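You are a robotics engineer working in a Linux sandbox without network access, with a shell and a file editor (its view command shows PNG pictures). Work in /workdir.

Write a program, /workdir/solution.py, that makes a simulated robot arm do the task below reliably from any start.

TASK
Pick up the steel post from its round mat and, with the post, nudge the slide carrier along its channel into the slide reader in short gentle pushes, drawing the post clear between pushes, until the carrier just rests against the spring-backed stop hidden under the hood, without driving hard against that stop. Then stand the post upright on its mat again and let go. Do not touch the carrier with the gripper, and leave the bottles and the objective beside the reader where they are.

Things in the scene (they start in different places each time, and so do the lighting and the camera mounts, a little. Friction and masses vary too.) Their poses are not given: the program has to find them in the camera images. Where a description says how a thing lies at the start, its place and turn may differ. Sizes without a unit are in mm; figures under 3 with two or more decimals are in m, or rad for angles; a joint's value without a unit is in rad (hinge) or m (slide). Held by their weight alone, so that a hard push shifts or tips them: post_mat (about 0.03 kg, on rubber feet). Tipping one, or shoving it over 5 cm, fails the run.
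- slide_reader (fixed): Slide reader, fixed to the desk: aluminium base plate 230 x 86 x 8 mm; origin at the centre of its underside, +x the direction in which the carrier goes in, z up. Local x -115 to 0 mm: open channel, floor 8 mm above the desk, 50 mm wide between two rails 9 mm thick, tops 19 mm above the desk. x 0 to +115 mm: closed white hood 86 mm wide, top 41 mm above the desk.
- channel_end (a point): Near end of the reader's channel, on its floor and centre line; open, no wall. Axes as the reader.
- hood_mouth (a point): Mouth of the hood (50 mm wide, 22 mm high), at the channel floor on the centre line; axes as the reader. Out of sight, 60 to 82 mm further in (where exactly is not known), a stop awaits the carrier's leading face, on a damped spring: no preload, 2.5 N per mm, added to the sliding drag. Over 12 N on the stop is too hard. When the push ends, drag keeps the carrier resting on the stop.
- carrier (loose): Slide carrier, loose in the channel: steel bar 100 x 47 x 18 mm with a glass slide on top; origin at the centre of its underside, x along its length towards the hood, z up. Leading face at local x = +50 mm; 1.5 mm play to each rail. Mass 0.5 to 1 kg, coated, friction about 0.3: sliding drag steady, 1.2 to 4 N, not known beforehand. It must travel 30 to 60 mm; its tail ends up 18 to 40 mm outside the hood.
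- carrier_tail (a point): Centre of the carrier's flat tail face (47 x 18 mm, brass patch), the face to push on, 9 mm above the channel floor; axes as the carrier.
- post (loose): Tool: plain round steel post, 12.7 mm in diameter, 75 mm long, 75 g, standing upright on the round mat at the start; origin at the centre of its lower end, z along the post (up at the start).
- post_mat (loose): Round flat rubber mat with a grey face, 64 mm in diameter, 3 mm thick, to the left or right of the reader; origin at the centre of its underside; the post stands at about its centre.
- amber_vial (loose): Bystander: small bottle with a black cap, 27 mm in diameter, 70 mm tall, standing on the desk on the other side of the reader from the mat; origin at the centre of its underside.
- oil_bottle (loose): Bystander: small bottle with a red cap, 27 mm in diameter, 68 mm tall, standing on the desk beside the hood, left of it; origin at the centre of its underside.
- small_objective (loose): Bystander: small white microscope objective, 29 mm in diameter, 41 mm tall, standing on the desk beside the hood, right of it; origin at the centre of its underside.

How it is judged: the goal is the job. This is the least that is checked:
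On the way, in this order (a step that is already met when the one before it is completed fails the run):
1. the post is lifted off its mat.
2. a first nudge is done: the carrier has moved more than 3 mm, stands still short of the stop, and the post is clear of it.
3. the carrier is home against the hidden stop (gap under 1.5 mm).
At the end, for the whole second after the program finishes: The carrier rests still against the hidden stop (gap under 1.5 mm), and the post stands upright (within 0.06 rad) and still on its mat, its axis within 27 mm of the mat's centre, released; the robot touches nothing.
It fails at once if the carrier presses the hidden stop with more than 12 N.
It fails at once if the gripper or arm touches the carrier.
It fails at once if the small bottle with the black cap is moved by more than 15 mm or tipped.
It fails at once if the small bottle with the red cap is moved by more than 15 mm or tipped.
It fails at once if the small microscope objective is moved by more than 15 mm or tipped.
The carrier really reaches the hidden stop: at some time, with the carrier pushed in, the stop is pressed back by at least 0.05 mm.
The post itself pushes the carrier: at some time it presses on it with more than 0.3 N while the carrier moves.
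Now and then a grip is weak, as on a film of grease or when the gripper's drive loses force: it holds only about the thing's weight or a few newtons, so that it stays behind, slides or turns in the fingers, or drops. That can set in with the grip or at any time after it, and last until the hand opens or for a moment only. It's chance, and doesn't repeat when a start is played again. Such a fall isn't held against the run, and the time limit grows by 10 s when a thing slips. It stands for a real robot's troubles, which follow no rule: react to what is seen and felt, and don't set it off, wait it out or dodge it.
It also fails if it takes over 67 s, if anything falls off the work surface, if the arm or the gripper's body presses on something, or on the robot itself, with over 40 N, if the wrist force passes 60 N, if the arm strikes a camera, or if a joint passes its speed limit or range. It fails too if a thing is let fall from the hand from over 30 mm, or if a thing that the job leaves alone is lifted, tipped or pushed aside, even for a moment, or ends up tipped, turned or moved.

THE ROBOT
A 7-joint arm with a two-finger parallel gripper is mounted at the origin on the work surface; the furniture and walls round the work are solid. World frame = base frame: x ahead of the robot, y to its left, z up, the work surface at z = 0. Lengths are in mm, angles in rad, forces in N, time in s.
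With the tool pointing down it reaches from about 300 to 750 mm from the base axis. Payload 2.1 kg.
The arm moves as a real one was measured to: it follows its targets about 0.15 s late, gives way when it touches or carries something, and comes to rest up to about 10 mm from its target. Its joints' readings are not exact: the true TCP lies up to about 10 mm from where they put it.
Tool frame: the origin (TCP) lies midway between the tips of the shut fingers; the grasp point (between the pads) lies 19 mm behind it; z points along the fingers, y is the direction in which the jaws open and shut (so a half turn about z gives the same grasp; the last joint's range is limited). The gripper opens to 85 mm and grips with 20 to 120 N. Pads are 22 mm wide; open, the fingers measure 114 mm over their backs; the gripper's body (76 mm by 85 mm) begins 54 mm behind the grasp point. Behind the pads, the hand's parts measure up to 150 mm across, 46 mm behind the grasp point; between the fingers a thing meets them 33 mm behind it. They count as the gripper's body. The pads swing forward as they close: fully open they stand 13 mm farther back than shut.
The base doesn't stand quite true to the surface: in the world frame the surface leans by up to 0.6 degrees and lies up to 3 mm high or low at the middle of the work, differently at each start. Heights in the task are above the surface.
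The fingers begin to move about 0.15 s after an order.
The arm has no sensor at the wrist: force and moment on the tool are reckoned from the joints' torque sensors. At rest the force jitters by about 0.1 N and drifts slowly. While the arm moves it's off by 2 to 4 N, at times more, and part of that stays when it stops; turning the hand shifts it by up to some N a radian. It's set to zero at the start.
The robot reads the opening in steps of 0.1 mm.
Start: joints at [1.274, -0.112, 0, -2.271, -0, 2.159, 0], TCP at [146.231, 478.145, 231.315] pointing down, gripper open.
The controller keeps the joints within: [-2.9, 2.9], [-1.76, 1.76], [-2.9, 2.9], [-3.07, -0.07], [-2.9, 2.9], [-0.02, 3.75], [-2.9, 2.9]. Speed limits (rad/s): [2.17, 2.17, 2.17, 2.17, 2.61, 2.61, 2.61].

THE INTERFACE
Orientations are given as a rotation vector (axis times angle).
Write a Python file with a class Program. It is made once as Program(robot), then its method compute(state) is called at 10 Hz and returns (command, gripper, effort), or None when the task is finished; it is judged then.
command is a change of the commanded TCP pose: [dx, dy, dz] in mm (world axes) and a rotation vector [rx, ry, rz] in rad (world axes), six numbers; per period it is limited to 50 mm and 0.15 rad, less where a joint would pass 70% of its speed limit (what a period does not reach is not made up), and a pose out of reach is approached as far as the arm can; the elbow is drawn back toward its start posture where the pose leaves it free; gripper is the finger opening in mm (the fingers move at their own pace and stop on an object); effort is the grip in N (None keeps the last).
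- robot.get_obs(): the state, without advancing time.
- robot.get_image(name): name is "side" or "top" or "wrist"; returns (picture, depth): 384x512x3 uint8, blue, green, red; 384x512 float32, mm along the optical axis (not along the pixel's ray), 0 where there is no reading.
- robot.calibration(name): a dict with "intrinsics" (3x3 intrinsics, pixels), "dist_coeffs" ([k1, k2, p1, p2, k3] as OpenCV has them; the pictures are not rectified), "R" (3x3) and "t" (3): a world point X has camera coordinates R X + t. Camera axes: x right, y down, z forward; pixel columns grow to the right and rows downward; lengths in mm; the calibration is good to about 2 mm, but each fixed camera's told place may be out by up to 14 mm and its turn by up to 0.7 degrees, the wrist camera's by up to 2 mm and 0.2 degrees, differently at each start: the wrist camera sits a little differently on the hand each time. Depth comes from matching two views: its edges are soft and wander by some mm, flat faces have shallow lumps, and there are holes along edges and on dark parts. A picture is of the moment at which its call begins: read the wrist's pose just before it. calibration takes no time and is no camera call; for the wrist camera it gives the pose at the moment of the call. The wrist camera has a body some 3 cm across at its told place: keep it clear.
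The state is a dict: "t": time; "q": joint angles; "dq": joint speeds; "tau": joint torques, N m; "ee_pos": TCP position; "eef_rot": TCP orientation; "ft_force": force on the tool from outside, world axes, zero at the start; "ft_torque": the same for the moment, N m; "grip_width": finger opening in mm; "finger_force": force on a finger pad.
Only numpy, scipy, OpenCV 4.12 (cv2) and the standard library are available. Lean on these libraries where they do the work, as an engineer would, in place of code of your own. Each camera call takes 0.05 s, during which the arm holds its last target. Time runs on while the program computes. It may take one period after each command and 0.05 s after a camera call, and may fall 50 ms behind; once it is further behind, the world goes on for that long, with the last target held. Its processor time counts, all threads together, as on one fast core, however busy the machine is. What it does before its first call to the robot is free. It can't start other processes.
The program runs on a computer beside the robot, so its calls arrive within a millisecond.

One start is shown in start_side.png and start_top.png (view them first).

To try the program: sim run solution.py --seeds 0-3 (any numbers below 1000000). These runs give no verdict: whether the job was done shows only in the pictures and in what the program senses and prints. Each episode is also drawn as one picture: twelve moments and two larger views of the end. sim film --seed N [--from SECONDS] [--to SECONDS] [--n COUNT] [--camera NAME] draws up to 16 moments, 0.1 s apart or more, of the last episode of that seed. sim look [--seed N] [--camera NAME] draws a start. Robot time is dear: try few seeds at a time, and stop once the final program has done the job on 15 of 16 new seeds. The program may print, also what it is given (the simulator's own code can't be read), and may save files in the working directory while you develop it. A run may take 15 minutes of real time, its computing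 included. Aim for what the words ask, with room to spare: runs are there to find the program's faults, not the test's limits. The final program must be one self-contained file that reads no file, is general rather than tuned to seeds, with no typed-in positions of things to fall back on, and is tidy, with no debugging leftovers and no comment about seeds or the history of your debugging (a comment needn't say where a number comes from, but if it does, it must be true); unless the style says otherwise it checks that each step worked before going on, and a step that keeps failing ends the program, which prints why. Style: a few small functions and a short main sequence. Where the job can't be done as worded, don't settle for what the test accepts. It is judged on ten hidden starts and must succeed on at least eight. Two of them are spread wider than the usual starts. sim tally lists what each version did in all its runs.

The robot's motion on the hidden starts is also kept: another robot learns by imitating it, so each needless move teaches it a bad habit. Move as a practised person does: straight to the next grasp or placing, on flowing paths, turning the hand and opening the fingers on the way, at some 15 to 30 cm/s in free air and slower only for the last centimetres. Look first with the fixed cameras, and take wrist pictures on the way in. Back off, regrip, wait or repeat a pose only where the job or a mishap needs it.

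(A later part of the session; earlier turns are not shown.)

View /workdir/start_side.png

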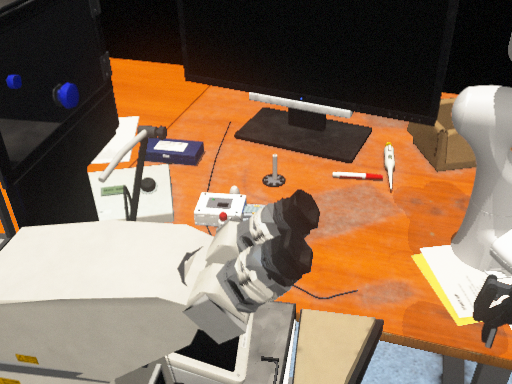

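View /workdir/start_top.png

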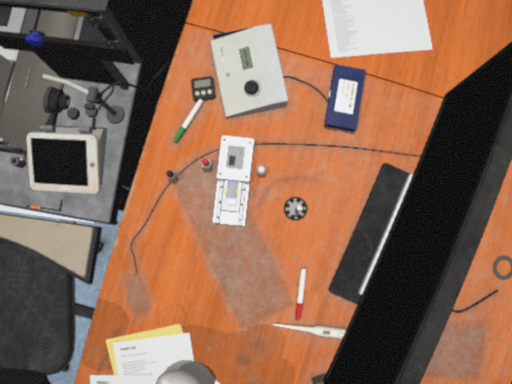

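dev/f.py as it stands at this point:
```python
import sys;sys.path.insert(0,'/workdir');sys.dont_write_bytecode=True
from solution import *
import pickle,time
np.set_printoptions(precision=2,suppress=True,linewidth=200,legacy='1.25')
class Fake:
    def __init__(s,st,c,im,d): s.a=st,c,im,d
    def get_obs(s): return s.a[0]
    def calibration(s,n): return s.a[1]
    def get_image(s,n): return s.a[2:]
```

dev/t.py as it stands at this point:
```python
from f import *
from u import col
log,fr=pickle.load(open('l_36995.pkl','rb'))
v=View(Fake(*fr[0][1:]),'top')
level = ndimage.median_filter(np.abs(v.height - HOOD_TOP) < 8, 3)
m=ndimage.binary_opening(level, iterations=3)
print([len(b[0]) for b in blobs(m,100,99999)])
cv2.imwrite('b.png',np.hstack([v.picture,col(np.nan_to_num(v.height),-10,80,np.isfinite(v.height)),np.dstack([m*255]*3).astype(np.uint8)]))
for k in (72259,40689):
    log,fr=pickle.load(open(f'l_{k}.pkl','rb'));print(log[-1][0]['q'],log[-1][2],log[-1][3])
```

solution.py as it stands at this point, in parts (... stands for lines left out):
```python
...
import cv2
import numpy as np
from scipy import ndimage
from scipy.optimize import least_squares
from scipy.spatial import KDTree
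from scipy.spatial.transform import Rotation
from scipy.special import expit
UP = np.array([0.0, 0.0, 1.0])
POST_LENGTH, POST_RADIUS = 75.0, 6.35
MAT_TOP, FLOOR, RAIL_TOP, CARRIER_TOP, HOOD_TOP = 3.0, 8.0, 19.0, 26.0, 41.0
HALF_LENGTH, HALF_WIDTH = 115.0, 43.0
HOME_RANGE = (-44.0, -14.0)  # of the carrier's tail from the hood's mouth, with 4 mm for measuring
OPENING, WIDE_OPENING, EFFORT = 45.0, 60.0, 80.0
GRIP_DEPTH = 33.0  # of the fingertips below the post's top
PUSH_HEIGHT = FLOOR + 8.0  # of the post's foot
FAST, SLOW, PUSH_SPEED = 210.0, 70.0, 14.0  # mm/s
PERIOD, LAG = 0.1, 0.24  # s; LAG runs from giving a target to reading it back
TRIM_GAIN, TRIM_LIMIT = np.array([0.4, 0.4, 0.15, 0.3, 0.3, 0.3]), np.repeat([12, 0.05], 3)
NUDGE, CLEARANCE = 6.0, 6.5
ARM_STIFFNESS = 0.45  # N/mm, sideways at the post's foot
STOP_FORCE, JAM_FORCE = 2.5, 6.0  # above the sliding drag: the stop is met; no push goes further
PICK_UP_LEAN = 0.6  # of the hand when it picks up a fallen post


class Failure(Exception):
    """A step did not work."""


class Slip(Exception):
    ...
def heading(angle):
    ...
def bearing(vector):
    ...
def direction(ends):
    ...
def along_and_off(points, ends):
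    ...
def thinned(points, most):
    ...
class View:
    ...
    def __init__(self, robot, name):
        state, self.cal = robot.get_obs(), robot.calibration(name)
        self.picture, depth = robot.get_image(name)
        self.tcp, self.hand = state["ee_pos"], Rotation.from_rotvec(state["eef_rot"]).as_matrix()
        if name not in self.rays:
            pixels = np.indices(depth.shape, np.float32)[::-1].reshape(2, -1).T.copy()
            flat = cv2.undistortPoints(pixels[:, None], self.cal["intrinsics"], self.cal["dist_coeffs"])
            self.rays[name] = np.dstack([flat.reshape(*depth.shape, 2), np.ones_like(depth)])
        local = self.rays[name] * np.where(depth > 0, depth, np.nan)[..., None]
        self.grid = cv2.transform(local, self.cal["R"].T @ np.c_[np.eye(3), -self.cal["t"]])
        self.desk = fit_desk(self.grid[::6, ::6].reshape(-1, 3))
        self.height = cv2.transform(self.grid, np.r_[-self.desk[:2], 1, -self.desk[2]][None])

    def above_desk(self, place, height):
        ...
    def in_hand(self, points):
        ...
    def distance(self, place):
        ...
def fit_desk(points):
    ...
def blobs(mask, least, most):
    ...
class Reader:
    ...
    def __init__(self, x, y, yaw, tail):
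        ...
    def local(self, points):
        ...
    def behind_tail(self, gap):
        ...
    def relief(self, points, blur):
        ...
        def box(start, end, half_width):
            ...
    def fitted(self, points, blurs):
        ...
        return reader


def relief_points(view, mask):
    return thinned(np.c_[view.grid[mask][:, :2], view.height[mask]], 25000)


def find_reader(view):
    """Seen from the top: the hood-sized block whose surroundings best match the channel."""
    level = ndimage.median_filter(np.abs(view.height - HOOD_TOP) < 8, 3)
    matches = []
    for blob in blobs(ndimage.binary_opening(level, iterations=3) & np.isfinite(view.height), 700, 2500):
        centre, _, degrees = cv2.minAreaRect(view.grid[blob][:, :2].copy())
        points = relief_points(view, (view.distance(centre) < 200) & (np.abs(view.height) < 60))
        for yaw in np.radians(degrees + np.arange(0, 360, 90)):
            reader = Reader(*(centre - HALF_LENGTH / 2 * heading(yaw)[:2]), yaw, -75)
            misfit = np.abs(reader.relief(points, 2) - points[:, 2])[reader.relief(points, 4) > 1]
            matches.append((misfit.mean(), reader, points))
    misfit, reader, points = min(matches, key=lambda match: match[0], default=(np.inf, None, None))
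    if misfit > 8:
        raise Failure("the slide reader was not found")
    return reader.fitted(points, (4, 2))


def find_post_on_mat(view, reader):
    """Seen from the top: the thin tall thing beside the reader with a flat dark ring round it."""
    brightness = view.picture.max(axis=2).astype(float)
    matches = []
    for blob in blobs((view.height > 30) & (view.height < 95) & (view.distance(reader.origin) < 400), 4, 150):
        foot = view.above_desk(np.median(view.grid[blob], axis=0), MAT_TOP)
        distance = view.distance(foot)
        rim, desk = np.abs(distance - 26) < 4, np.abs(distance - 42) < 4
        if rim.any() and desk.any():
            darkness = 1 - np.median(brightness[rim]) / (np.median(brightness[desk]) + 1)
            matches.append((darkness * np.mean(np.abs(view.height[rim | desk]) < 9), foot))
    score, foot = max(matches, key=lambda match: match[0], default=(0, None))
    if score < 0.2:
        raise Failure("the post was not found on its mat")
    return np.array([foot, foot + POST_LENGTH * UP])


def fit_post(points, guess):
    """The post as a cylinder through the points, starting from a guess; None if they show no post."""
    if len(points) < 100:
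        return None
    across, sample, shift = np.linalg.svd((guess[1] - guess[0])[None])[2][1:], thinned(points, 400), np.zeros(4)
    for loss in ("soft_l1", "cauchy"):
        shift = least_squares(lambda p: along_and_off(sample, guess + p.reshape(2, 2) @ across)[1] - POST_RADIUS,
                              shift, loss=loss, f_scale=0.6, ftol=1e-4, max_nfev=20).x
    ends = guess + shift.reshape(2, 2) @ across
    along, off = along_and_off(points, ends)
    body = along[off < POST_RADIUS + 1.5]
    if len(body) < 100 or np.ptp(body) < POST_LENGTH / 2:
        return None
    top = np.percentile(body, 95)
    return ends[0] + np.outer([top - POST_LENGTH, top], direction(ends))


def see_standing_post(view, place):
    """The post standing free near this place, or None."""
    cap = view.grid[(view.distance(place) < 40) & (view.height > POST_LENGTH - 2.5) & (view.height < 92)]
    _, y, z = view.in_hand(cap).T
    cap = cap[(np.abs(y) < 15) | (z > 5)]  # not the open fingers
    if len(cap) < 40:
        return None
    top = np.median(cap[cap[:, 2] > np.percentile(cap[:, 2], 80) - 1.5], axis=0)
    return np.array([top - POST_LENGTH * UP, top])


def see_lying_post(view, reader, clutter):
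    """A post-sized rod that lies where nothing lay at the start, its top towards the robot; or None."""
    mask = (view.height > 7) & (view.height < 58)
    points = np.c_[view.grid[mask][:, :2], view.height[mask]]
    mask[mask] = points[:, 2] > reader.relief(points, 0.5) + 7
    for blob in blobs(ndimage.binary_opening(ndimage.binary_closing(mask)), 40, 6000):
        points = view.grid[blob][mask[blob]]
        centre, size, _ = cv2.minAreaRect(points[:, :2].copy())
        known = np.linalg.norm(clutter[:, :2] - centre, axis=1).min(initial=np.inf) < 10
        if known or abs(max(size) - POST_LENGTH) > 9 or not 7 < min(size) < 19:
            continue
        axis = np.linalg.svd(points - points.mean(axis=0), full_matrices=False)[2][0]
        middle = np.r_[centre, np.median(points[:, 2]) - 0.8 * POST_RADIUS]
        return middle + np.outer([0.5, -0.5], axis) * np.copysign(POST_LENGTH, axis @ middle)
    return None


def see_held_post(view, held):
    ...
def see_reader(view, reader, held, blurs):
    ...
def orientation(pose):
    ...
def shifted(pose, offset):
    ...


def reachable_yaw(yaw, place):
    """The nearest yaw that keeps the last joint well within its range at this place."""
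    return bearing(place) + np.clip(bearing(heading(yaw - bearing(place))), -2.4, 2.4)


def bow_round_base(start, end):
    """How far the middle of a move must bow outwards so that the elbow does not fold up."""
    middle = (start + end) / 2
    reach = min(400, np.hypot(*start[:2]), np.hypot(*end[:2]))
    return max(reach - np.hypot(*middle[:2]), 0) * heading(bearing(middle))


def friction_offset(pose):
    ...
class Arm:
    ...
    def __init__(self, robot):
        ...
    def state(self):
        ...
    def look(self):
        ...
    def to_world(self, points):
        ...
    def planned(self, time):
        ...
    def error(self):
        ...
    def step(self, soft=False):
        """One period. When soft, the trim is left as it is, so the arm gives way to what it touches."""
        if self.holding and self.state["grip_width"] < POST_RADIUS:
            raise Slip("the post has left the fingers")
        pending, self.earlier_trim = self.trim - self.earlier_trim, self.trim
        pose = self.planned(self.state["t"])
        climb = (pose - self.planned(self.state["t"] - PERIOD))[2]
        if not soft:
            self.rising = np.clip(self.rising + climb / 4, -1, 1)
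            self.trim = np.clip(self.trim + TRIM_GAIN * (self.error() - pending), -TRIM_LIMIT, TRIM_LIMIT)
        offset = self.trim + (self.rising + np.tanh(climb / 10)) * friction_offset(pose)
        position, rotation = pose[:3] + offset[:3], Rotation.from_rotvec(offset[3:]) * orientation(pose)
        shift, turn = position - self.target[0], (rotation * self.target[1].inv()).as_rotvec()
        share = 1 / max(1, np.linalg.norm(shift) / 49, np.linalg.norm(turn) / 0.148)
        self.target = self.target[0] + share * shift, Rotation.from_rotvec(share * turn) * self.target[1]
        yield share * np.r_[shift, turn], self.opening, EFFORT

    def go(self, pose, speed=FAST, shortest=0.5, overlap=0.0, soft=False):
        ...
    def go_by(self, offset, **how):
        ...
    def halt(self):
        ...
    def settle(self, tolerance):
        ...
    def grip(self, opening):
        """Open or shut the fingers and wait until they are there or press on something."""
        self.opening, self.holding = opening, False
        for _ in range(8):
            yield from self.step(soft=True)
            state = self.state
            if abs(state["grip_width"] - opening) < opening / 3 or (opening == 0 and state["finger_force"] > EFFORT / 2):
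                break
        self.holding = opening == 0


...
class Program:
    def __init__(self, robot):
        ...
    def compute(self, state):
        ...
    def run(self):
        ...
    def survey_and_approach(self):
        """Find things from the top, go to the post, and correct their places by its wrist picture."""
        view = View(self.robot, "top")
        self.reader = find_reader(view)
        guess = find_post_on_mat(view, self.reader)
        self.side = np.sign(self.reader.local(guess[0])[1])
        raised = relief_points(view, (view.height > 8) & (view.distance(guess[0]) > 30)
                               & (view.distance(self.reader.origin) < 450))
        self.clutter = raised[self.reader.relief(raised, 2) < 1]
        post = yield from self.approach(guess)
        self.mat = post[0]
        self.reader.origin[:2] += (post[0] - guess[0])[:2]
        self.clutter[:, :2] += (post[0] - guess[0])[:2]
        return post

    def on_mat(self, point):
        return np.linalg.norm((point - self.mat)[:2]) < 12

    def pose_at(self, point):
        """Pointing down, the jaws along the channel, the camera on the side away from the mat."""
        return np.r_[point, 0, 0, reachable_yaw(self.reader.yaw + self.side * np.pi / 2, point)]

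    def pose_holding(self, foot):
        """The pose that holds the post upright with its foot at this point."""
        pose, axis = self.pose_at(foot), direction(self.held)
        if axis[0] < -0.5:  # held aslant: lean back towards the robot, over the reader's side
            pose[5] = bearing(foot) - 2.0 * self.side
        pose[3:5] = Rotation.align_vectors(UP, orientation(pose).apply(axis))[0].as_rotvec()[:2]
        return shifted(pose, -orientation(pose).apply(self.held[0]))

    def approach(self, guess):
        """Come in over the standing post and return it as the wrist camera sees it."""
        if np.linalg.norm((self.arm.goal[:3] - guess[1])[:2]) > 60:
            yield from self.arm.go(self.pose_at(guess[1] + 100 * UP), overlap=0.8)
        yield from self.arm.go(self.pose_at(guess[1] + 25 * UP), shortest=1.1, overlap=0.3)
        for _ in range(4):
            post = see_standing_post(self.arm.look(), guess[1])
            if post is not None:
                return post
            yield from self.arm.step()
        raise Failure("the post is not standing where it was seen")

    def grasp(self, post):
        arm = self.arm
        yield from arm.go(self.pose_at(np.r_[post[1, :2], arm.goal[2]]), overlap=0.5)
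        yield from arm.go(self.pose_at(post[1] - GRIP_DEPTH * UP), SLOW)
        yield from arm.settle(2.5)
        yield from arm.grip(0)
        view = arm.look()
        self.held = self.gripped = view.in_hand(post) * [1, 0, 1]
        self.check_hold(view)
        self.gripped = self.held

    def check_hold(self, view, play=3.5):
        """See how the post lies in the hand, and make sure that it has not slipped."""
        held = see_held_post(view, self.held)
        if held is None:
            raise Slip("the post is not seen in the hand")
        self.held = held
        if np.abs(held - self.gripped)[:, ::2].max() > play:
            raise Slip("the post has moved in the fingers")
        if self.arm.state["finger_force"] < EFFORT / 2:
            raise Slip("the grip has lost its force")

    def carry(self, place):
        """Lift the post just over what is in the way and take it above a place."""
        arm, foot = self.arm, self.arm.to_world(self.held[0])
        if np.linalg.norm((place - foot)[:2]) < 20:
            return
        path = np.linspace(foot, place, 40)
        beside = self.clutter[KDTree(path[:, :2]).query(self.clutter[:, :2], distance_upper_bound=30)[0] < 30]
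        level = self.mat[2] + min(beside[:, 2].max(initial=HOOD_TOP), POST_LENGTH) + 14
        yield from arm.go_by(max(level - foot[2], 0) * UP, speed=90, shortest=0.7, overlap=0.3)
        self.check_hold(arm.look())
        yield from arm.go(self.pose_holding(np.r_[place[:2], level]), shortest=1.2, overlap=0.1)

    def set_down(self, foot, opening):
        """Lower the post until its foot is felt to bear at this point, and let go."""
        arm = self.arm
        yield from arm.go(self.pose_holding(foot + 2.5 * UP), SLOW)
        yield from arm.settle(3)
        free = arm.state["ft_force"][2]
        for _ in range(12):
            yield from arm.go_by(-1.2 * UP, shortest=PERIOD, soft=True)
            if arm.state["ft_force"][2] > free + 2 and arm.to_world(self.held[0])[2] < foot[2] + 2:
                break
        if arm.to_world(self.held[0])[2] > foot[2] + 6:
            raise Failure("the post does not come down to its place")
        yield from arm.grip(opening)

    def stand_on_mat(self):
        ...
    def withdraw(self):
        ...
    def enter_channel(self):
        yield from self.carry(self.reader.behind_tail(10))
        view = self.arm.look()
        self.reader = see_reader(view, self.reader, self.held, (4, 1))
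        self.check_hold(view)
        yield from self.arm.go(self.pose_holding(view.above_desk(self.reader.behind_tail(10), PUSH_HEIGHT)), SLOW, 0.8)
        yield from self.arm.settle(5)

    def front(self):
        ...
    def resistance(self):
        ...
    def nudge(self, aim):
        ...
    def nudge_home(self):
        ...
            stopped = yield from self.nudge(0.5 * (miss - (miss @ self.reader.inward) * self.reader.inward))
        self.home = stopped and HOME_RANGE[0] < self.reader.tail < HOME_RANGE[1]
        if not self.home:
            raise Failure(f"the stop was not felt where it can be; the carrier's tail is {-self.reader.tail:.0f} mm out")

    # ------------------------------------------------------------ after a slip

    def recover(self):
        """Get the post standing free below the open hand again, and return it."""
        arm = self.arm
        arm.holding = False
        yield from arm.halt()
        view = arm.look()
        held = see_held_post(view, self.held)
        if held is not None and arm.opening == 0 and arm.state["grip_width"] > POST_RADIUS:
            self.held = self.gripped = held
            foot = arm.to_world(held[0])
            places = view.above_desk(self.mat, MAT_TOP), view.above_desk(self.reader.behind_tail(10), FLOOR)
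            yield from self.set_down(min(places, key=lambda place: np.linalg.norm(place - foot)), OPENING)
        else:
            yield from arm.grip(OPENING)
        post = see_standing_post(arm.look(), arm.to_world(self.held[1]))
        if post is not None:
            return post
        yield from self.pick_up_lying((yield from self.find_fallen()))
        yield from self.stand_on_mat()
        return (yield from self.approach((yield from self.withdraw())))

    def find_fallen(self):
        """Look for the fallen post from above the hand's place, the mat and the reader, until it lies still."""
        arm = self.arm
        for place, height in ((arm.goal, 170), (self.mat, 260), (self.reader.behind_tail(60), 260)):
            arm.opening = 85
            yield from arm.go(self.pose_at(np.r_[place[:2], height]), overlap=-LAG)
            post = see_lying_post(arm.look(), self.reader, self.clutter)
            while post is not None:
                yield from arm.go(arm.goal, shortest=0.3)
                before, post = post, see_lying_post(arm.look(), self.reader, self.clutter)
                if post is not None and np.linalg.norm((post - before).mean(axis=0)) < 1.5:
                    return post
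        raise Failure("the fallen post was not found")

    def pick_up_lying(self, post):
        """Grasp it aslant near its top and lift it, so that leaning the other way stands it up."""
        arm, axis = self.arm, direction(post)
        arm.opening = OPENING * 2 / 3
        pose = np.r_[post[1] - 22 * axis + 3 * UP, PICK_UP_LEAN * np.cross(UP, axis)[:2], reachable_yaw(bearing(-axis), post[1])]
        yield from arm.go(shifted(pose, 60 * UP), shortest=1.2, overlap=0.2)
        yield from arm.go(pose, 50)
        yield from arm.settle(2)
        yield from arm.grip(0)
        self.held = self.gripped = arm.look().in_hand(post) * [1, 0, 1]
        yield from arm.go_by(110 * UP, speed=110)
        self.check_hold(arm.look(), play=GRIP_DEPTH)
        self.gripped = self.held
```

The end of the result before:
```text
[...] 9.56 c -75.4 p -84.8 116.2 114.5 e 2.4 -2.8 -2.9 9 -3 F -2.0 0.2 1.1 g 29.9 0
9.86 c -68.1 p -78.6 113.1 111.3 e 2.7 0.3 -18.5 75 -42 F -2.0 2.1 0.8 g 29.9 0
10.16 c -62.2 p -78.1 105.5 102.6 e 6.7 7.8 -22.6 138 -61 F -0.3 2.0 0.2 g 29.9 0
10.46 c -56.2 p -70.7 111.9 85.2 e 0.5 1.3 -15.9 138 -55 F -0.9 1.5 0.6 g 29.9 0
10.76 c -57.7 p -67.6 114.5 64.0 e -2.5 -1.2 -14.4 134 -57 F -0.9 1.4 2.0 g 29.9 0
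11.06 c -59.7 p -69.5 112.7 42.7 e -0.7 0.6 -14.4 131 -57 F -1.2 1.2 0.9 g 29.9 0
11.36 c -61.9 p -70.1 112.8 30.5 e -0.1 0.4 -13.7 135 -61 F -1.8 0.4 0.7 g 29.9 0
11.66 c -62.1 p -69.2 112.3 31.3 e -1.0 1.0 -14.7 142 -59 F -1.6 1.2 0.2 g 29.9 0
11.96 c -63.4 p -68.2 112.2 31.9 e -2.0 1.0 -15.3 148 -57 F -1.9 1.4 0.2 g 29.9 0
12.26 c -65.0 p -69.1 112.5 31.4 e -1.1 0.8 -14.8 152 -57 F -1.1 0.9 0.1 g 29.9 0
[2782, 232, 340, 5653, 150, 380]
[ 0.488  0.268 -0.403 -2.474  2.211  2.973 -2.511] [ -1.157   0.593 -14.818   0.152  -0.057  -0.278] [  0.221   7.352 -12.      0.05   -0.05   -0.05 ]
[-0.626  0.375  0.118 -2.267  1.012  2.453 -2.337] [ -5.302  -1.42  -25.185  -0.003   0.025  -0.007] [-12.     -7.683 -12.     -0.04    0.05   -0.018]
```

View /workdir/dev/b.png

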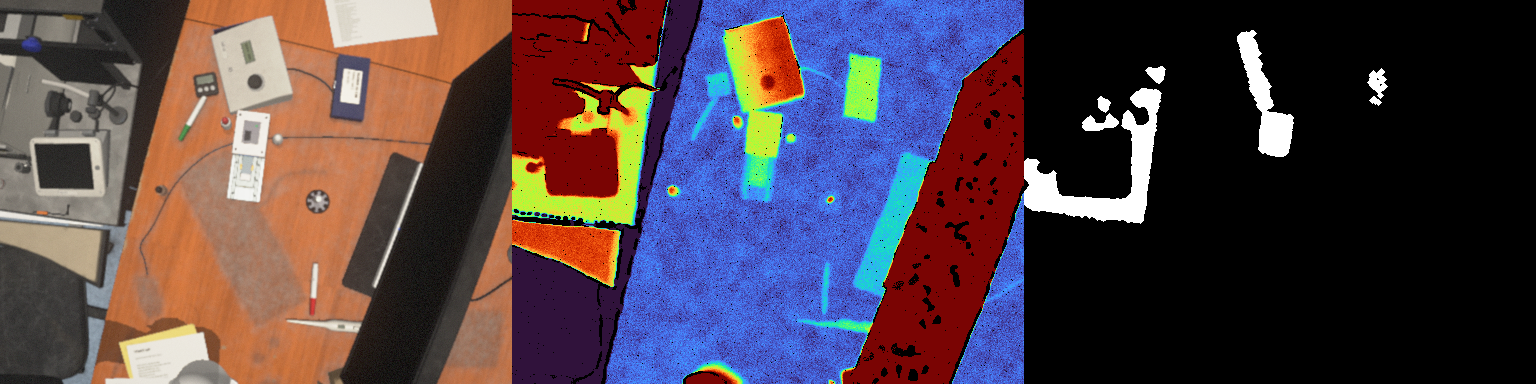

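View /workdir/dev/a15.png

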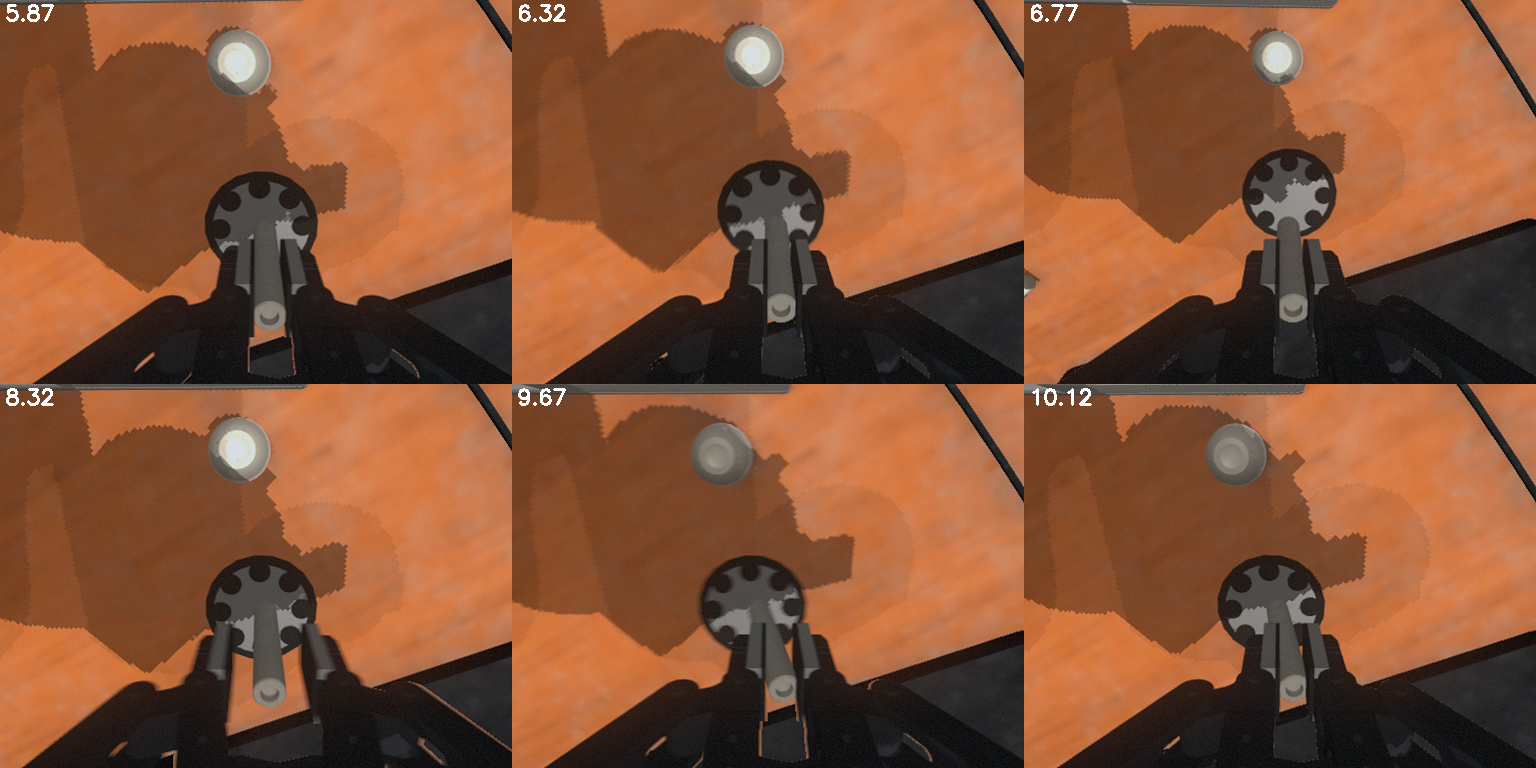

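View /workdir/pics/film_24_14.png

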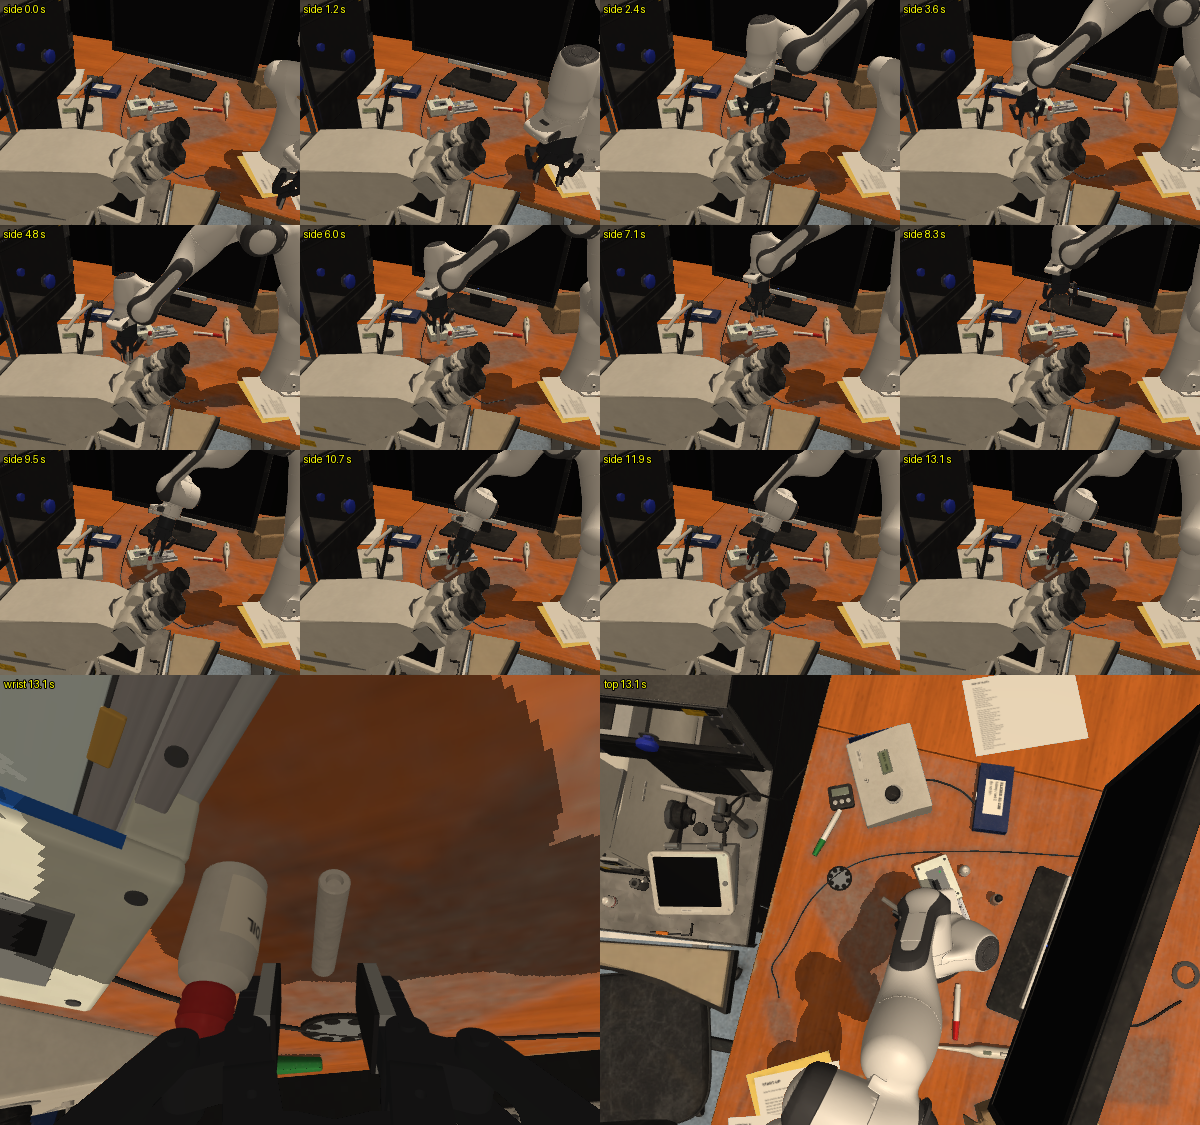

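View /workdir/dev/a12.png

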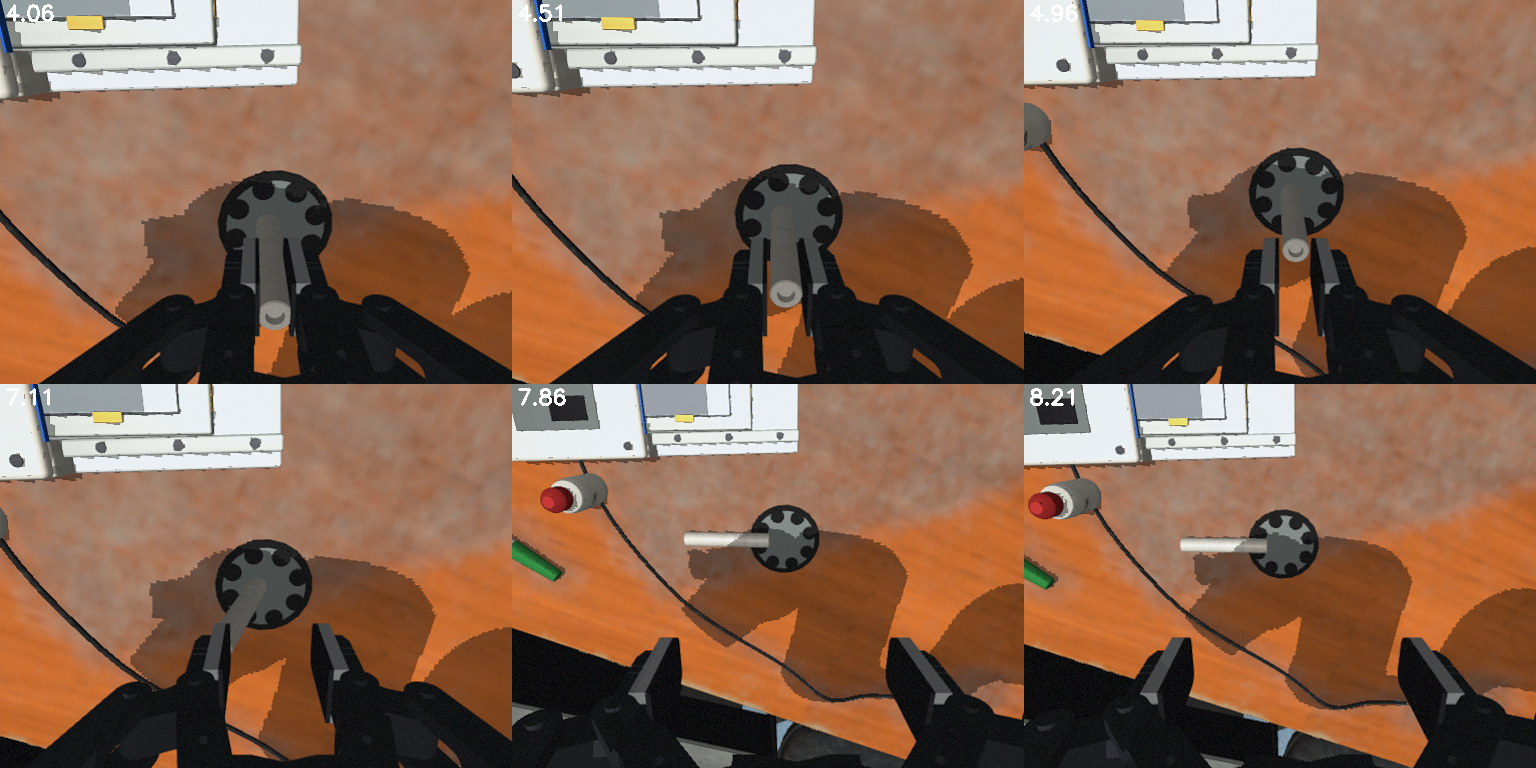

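```bash
cd /workdir/dev; cat > ik.py <<'E'
from f import *
A=[0,0,0,82.5,-82.5,0,88];Dd=[333,0,316,0,384,0,0];AL=np.array([0,-1,1,1,-1,1,1])*np.pi/2
LO=np.array([-2.9,-1.76,-2.9,-3.07,-2.9,-.02,-2.9]);HI=np.array([2.9,1.76,2.9,-.07,2.9,3.75,2.9]);Q0=np.array([1.274,-.112,0,-2.271,0,2.159,0])
def chain(q):
    T=np.eye(4);o=[]
    for a,d,al,t in zip(A,Dd,AL,q):
        c,s,ca,sa=np.cos(t),np.sin(t),np.cos(al),np.sin(al)
        T=T@np.array([[c,-s,0,a],[s*ca,c*ca,-sa,-sa*d],[s*sa,c*sa,ca,ca*d],[0,0,0,1]]);o.append(T)
    return o
log,_=pickle.load(open('l_48846.pkl','rb'));st=log[0][0]
E=np.eye(4);E[:3,:3]=Rotation.from_rotvec(st['eef_rot']).as_matrix();E[:3,3]=st['ee_pos'];TOOL=np.linalg.inv(chain(st['q'])[-1])@E
def track(q,p0,p1,n=20):
    for p in np.linspace(p0,p1,n):
        R=orientation(p).as_matrix()
        for _ in range(2):
            o=chain(q);T=o[-1]@TOOL;Z=np.array([x[:3,2] for x in o]);P=np.array([x[:3,3] for x in o])
            J=np.c_[np.cross(Z,T[:3,3]-P)/1000,Z].T
            e=np.r_[(p[:3]-T[:3,3])/1000,cv2.Rodrigues(R@T[:3,:3].T)[0].ravel()]
            Ji=J.T@np.linalg.inv(J@J.T+1e-4*np.eye(6))
            q=np.clip(q+np.clip(Ji@e+(np.eye(7)-Ji@J)@(Q0-q)*.05,-.1,.1),LO,HI)
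    return q,np.linalg.norm(e)
def marg(q): return min((q-LO).min(),(HI-q).min())
P0=np.r_[146,478,231,0,0,1.274]
if __name__=='__main__':
    print(TOOL,(chain(log[55][0]['q'])[-1]@TOOL)[:3,3]-log[55][0]['ee_pos'])
    print('lean direction from radial:',list(range(-180,180,30)))
    for th,z in ((.5,8),(1.07,58)):
      for pl in ((450,-50),(560,-100),(630,0),(560,-380)):
        b=bearing(pl)
        for flip in (0,1):
            row=[]
            for a in np.radians(range(-180,180,30)):
                u=heading(b+a);ry=bearing(heading(a+flip*np.pi))
                p1=np.r_[pl,170,0,0,b+np.clip(ry,-1.5,1.5)];q,_=track(Q0,P0,p1,25)
                p2=np.r_[pl,z+70,th*np.cross(UP,u)[:2],b+ry];q,_=track(q,p1,p2);q,e=track(q,p2,shifted(p2,-70*UP),8)
                row.append('%4.1f'%marg(q) if e<.01 and marg(q)>0 else '   -')
            print(th,pl,'cam under' if flip else 'cam top  ',' '.join(row))
E
python3 ik.py
```

```text
[[  1.    0.   -0.   -0. ]
 [  0.    1.   -0.   -0. ]
 [  0.    0.    1.  280.4]
 [  0.    0.    0.    1. ]] [ 0. -0. -0.]
lean direction from radial: [-180, -150, -120, -90, -60, -30, 0, 30, 60, 90, 120, 150]
0.5 (450, -50) cam top      -  0.5  0.5  0.7  0.9  1.0  1.0  1.0  0.8  0.6  0.5  0.5
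0.5 (450, -50) cam under    -  0.3  0.4  0.3  0.1    -    -  0.4  0.6  0.6  0.5  0.3
0.5 (560, -100) cam top    0.8  0.8  0.9  1.1  1.0  0.9  0.9  1.0  1.1  1.0  0.8  0.5
0.5 (560, -100) cam under  0.3  0.8  0.7  0.5  0.3  0.1    -  0.4  0.8  0.9  0.8  0.4
0.5 (630, 0) cam top    0.7  1.0  1.1  1.0  0.9  0.8  0.7  0.8  0.9  1.1  1.0  0.6
0.5 (630, 0) cam under  0.4  0.9  0.9  0.7  0.4  0.2    -  0.4  0.8  0.9  0.9  0.6
0.5 (560, -380) cam top    0.8  1.1  1.0  0.9  0.7  0.5    -  0.5  0.7  0.9  1.0  0.7
0.5 (560, -380) cam under  0.5  1.0  0.9  0.7  0.5  0.2    -  0.3  0.6  0.7  0.8  0.7
1.07 (450, -50) cam top      -  0.0  0.5  0.9  1.0  0.8  0.8  0.8  1.0  0.9  0.5  0.3
1.07 (450, -50) cam under    -  0.0  0.4  0.4  0.1  0.0    -  0.4  0.5  0.4  0.1    -
1.07 (560, -100) cam top      -  0.6  0.8  1.0  0.7    -    -    -  0.7  1.0  0.8  0.6
1.07 (560, -100) cam under    -  0.3  0.3  0.3  0.4    -    -    -  0.5  0.7  0.6    -
1.07 (630, 0) cam top      -  0.6  1.0  0.9  0.4    -    -    -  0.3  0.8  1.0  0.7
1.07 (630, 0) cam under    -  0.3  0.4  0.4  0.4    -    -    -  0.3  0.6  0.4  0.1
1.07 (560, -380) cam top      -  0.6  1.0  0.8    -    -    -    -    -  0.7  0.9  0.2
1.07 (560, -380) cam under    -  0.5  0.4  0.5    -    -    -    -    -  0.5  0.4  0.1
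```

```bash
cd /workdir; cat > dev/ed.py <<'E'
s=open('solution.py').read()
def rep(a,b):
    global s
    assert s.count(a)==1,a; s=s.replace(a,b)
def between(a,b,new):
    global s
    i=s.index(a); j=s.index(b,i) if b else len(s); s=s[:i]+new+s[j:]
between('def find_reader','def find_post_on_mat','''def find_reader(view):
    """Seen from the top: match the reader's relief, at every turn, to a height map of the arm's reach."""
    cell, known = 6, np.abs(view.height) < 100
    xs, ys = np.arange(100, 950, cell), np.arange(-750, 750, cell)
    sums, counts = (np.histogram2d(*view.grid[known].T[:2], (xs, ys), weights=w)[0] for w in (view.height[known], None))
    heights = np.float32(sums / np.maximum(counts, 1))
    patch = np.dstack([*np.mgrid[-22:23, -22:23] * cell, np.zeros((45, 45))])
    matches = []
    for yaw in np.radians(np.arange(-180, 180, 10)):
        model = Reader(0, 0, yaw, -75)
        mask = np.float32(model.relief(patch, 4) > 1)
        misfit = cv2.matchTemplate(heights, np.float32(model.relief(patch, 2)), cv2.TM_SQDIFF, mask=mask)
        least, _, (j, i), _ = cv2.minMaxLoc(misfit)
        matches.append((np.sqrt(least / mask.sum()), xs[i] + 22.5 * cell, ys[j] + 22.5 * cell, yaw))
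    misfit, *place = min(matches)
    if misfit > 9:
        raise Failure("the slide reader was not found")
    return Reader(*place, -75).fitted(relief_points(view, known & (view.distance(place) < 140)), (4, 2))


''')
rep('''    _, y, z = view.in_hand(cap).T
    cap = cap[(np.abs(y) < 15) | (z > 5)]  # not the open fingers''','''    _, y, z = view.in_hand(cap).T
    cap = cap[(np.abs(y) < view.opening / 2 - 6) | (z > 12)]  # not the fingers''')
rep('''        if name not in self.rays:''','''        self.opening = state["grip_width"]
        if name not in self.rays:''')
rep('np.percentile(body, 95)','np.percentile(body, 97)')
rep('at the start, its top towards the robot; or None','at the start, or None')
rep('''        return middle + np.outer([0.5, -0.5], axis) * np.copysign(POST_LENGTH, axis @ middle)''','''        return middle + np.outer([-0.5, 0.5], POST_LENGTH * axis)''')
rep('PICK_UP_LEAN = 0.6  # of the hand when it picks up a fallen post\n','''PICK_UP_LEAN = 0.5  # of the hand when it picks up a fallen post
# Cross-sections of fingers, linkage, camera and wrist in the hand's frame: x, z, half sizes in x and y.
HAND_SECTIONS = ((0, -12, 11, 24), (0, -45, 16, 42), (0, -65, 20, 66), (0, -100, 38, 60),
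                 (-82, -142, 18, 22), (0, -180, 45, 45), (0, -280, 60, 60), (0, -350, 60, 60))
''')
rep('''def bow_round_base''','''def hand_outline(pose):
    points = [(x + i * half_x, j * half_y, z) for x, z, half_x, half_y in HAND_SECTIONS
              for i in (-1, 0, 1) for j in np.linspace(-1, 1, 6)]
    return pose[:3] + orientation(pose).apply(points)


def bow_round_base''')
rep('''        if self.holding and self.state["grip_width"] < POST_RADIUS:
            raise Slip("the post has left the fingers")''','''        if self.holding and (self.state["grip_width"] < POST_RADIUS or self.state["finger_force"] < EFFORT / 2):
            raise Slip("the fingers have lost their grip")''')
rep('''        if self.arm.state["finger_force"] < EFFORT / 2:
            raise Slip("the grip has lost its force")
''','')
rep('< opening / 3 or','< 4 or')
rep('''        pending, self''','''        if not soft and self.state["ft_force"][2] > 18:
            raise Failure("the hand has come down on something")
        pending, self''')
rep('''        raised = relief_points(view, (view.height > 8) & (view.distance(guess[0]) > 30)
                               & (view.distance(self.reader.origin) < 450))
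        self.clutter = raised[self.reader.relief(raised, 2) < 1]''','''        raised = ndimage.binary_opening(view.height > 8, np.ones((2, 2)))
        points = relief_points(view, raised & (view.distance(guess[0]) > 30) & (view.distance(guess[0]) < 550))
        self.clutter = points[self.reader.relief(points, 2) < 1]''')
rep('''    def pose_at(self, point):''','''    def height_under(self, points, radius):
        """The height of the tallest thing within this radius of each point."""
        near = KDTree(self.clutter[:, :2]).query_ball_point(points[:, :2], radius)
        return np.maximum([self.clutter[i, 2].max(initial=0) for i in near], self.reader.relief(points, 1))

    def collisions(self, pose):
        points = hand_outline(pose)
        return np.sum(points[:, 2] - self.mat[2] + MAT_TOP < self.height_under(points, 8))

    def pose_at(self, point):''')
between('        pose, axis = self.pose_at(foot)','    def approach','''        axis = direction(self.held)
        if abs(axis[0]) < 0.5:
            return upright_pose(self.held, foot, self.pose_at(foot)[5])
        # Held aslant, the hand must lean: to the side and back, wherever there is room.
        leans = np.array([2.1, -2.1, 2.45, -2.45, 1.7, -1.7]) * -self.side
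        yaws = bearing(foot) + leans - (axis[0] > 0) * np.pi * np.sign(leans)
        return min((upright_pose(self.held, foot, yaw) for yaw in yaws), key=self.collisions)

''')
rep('''def hand_outline''','''def upright_pose(held, foot, yaw):
    """The hand pose, at this yaw, that holds the post upright with its foot at this point."""
    pose = np.r_[foot, 0, 0, yaw]
    pose[3:5] = Rotation.align_vectors(UP, orientation(pose).apply(direction(held)))[0].as_rotvec()[:2]
    return shifted(pose, -orientation(pose).apply(held[0]))


def slanted_grasp(post):
    """A grasp near the top of a lying post, leaning over that end so that it can be stood up."""
    axis = direction(post)
    turn = bearing(heading(bearing(axis) - bearing(post[1])))
    yaw = bearing(post[1]) + turn - (abs(turn) > 2.3) * np.copysign(np.pi, turn)
    return np.r_[post[1] - 16 * axis + UP, PICK_UP_LEAN * np.cross(UP, axis)[:2], yaw]


def hand_outline''')
rep('''        """The pose that holds the post upright with its foot at this point."""
''','')
between('        if np.linalg.norm((place - foot)[:2]) < 20:','        yield from arm.go_by(max(level','''        if np.linalg.norm((place - foot)[:2]) < 20 and direction(arm.to_world(self.held))[2] > 0.9:
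            return
        tallest = self.height_under(np.linspace(foot, place, 30), 30).max()
        level = self.mat[2] + np.clip(tallest, HOOD_TOP, POST_LENGTH) + 14
''')
rep('''        self.check_hold(view)
        self.gripped = self.held

    def check_hold''','''        self.check_hold(view, play=12)
        self.gripped = self.held

    def check_hold''')
rep('''            if arm.state["ft_force"][2] > free + 2 and arm.to_world(self.held[0])[2] < foot[2] + 2:
                break
        if arm.to_world(self.held[0])[2] > foot[2] + 6:''','''            gap = arm.to_world(self.held[0])[2] - foot[2]
            if gap < (2 if arm.state["ft_force"][2] > free + 2 else -3):
                break
        if gap > 6:''')
between('    def recover(self):',None,'''    def recover(self):
        """Get the post standing free below the open hand again, and return it."""
        arm = self.arm
        lost_at = arm.to_world(self.held[1])
        yield from self.let_go()
        post = see_standing_post(arm.look(), arm.goal)
        if post is None:
            post = yield from self.find_dropped(lost_at)
            if direction(post)[2] < 0.9:
                yield from self.pick_up_lying(post)
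                yield from self.stand_on_mat()
                post = yield from self.withdraw()
            post = yield from self.approach(post)
        return post

    def let_go(self):
        """Stop and open the hand; a post that still hangs in it is first stood on the nearer safe place."""
        arm = self.arm
        arm.holding = False
        yield from arm.halt()
        view = arm.look()
        held = see_held_post(view, self.held)
        if held is not None and arm.opening == 0 and view.opening > POST_RADIUS:
            self.held, post = held, arm.to_world(held)
            place = min(view.above_desk(self.mat, MAT_TOP), view.above_desk(self.reader.behind_tail(10), FLOOR),
                        key=lambda point: np.linalg.norm(point - post[0]))
            if np.linalg.norm((place - post[0])[:2]) > 20:
                yield from arm.go(self.pose_holding(np.r_[place[:2], post[0, 2]]), shortest=0.8, overlap=0.1)
            if post[0, 2] > place[2] + 2 or direction(post)[2] < 0.997 or view.opening > 2 * POST_RADIUS + 2:
                yield from self.set_down(place, OPENING)
        yield from arm.grip(OPENING)

    def find_dropped(self, lost_at):
        """Look for the post round where it was lost, then round the mat and the reader, until it is at rest."""
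        arm = self.arm
        arm.opening = 85
        yield from arm.go_by(60 * UP, overlap=0.2)
        for place, height in ((lost_at, 170), (self.mat, 260), (self.reader.behind_tail(60), 260)):
            yield from arm.go(self.pose_at(np.r_[place[:2], height]), overlap=-LAG)
            before = None
            for _ in range(15):
                view = arm.look()
                standing, lying = see_standing_post(view, place), see_lying_post(view, self.reader, self.clutter)
                if standing is not None:
                    return standing
                if lying is None:
                    break
                if before is not None and np.linalg.norm((lying - before).mean(axis=0)) < 1.5:
                    return lying[np.argsort(np.linalg.norm(lying - lost_at, axis=1))]  # its top fell furthest
                before = lying
                yield from arm.go(arm.goal, shortest=0.3)
        raise Failure("the dropped post was not found")

    def pick_up_lying(self, post):
        arm = self.arm
        post = min(post, post[::-1], key=lambda ends: self.collisions(slanted_grasp(ends)))
        pose = slanted_grasp(post)
        if self.collisions(pose):
            raise Failure("there is no room for the hand where the post lies")
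        arm.opening = 30
        yield from arm.go(shifted(pose, 70 * UP), shortest=1.2, overlap=0.2)
        yield from arm.go(pose, 50)
        yield from arm.settle(2.5)
        yield from arm.grip(0)
        self.held = self.gripped = arm.look().in_hand(post) * [1, 0, 1]
        yield from arm.go_by(110 * UP, speed=110)
        self.check_hold(arm.look(), play=GRIP_DEPTH)
        self.gripped = self.held
''')
open('solution.py','w').write(s)
E
python3 dev/ed.py; cd dev; cat > t.py <<'E'
from f import *
import glob,solution
bm=min
def mm(*a,**k):
    r=bm(*a,**k)
    if isinstance(r,tuple) and len(r)==4: print('misfit %.1f other %.1f'%(r[0],bm([m[0] for m in a[0] if abs(m[3]-r[3])>.6])),end=' ')
    return r
def mx(*a,**k):
    if 'default' in k: print('post',np.sort([m[0] for m in a[0]])[::-1][:2],end=' ')
    return max(*a,**k)
solution.min=mm;solution.max=mx
for fn in sorted(glob.glob('l_*.pkl')):
    log,fr=pickle.load(open(fn,'rb'));t=time.time();View.rays.clear()
    v=View(Fake(*fr[0][1:]),'top');r=find_reader(v);p=find_post_on_mat(v,r);print(fn,'%.2f'%(time.time()-t),r.origin[:2],'%.2f %.0f'%(r.yaw,r.tail),p[0])
E
python3 t.py
```

```text
misfit 6.7 other 10.3 post [0.46 0.03] l_36995.pkl 0.16 [ 617.75 -124.51] -0.15 -82 [ 494.61 -298.21   11.23]
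misfit 3.5 other 9.5 post [0.42 0.23] l_40689.pkl 0.17 [ 516.85 -265.42] 0.35 -73 [592.37  -1.93   6.41]
misfit 4.4 other 10.7 post [0.56 0.09] l_43779.pkl 0.15 [560.03 -79.  ] 0.00 -80 [536.04  87.63  12.09]
misfit 3.8 other 10.6 post [0.36 0.27] l_46255.pkl 0.16 [ 509.76 -290.04] -0.33 -70 [524.56  43.31   2.68]
misfit 4.1 other 9.5 post [0.43 0.13] l_47525.pkl 0.15 [508.16 -70.73] 0.56 -79 [ 613.69 -312.45   -6.67]
misfit 3.7 other 10.2 post [0.49 0.05] l_47627.pkl 0.15 [537.19 -88.45] -0.52 -72 [ 575.07 -265.26    8.11]
misfit 8.0 other 9.0 post [0.49 0.2 ] l_48533.pkl 0.16 [ 599.18 -155.34] -0.26 -82 [ 571.63 -306.06   -7.03]
misfit 5.6 other 8.8 post [0.45 0.03] l_48846.pkl 0.17 [ 544.96 -203.4 ] -0.78 -78 [ 497.09 -380.31    4.67]
misfit 6.6 other 9.3 post [0.42 0.2 ] l_52391.pkl 0.15 [ 600.36 -136.61] -0.14 -82 [ 584.35 -398.12   -8.14]
misfit 4.3 other 9.0 post [0.5  0.03] l_61666.pkl 0.15 [ 557.95 -182.33] 0.04 -79 [ 538.97 -332.47    6.58]
misfit 3.9 other 9.3 post [0.38 0.01] l_62782.pkl 0.15 [ 531.48 -165.04] -0.16 -81 [636.54 -37.6    5.11]
misfit 3.8 other 9.3 post [0.51 0.18] l_63829.pkl 0.17 [ 524.97 -189.44] -0.32 -73 [ 485.99 -375.3    -0.98]
misfit 4.0 other 8.8 post [0.45 0.18] l_66024.pkl 0.16 [ 524.93 -206.4 ] -0.16 -81 [ 512.06 -370.55    0.45]
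misfit 5.3 other 9.2 post [0.43 0.1 ] l_72259.pkl 0.16 [ 571.51 -100.64] 0.14 -81 [453.24  -2.81   0.04]
misfit 4.8 other 9.5 post [0.55 0.03] l_80697.pkl 0.15 [ 578.62 -192.07] -0.34 -74 [ 454.83 -308.03    1.86]
misfit 5.4 other 9.2 post [0.4  0.08] l_88597.pkl 0.14 [ 536.02 -110.63] 0.29 -77 [ 442.54 -290.11    8.12]
```

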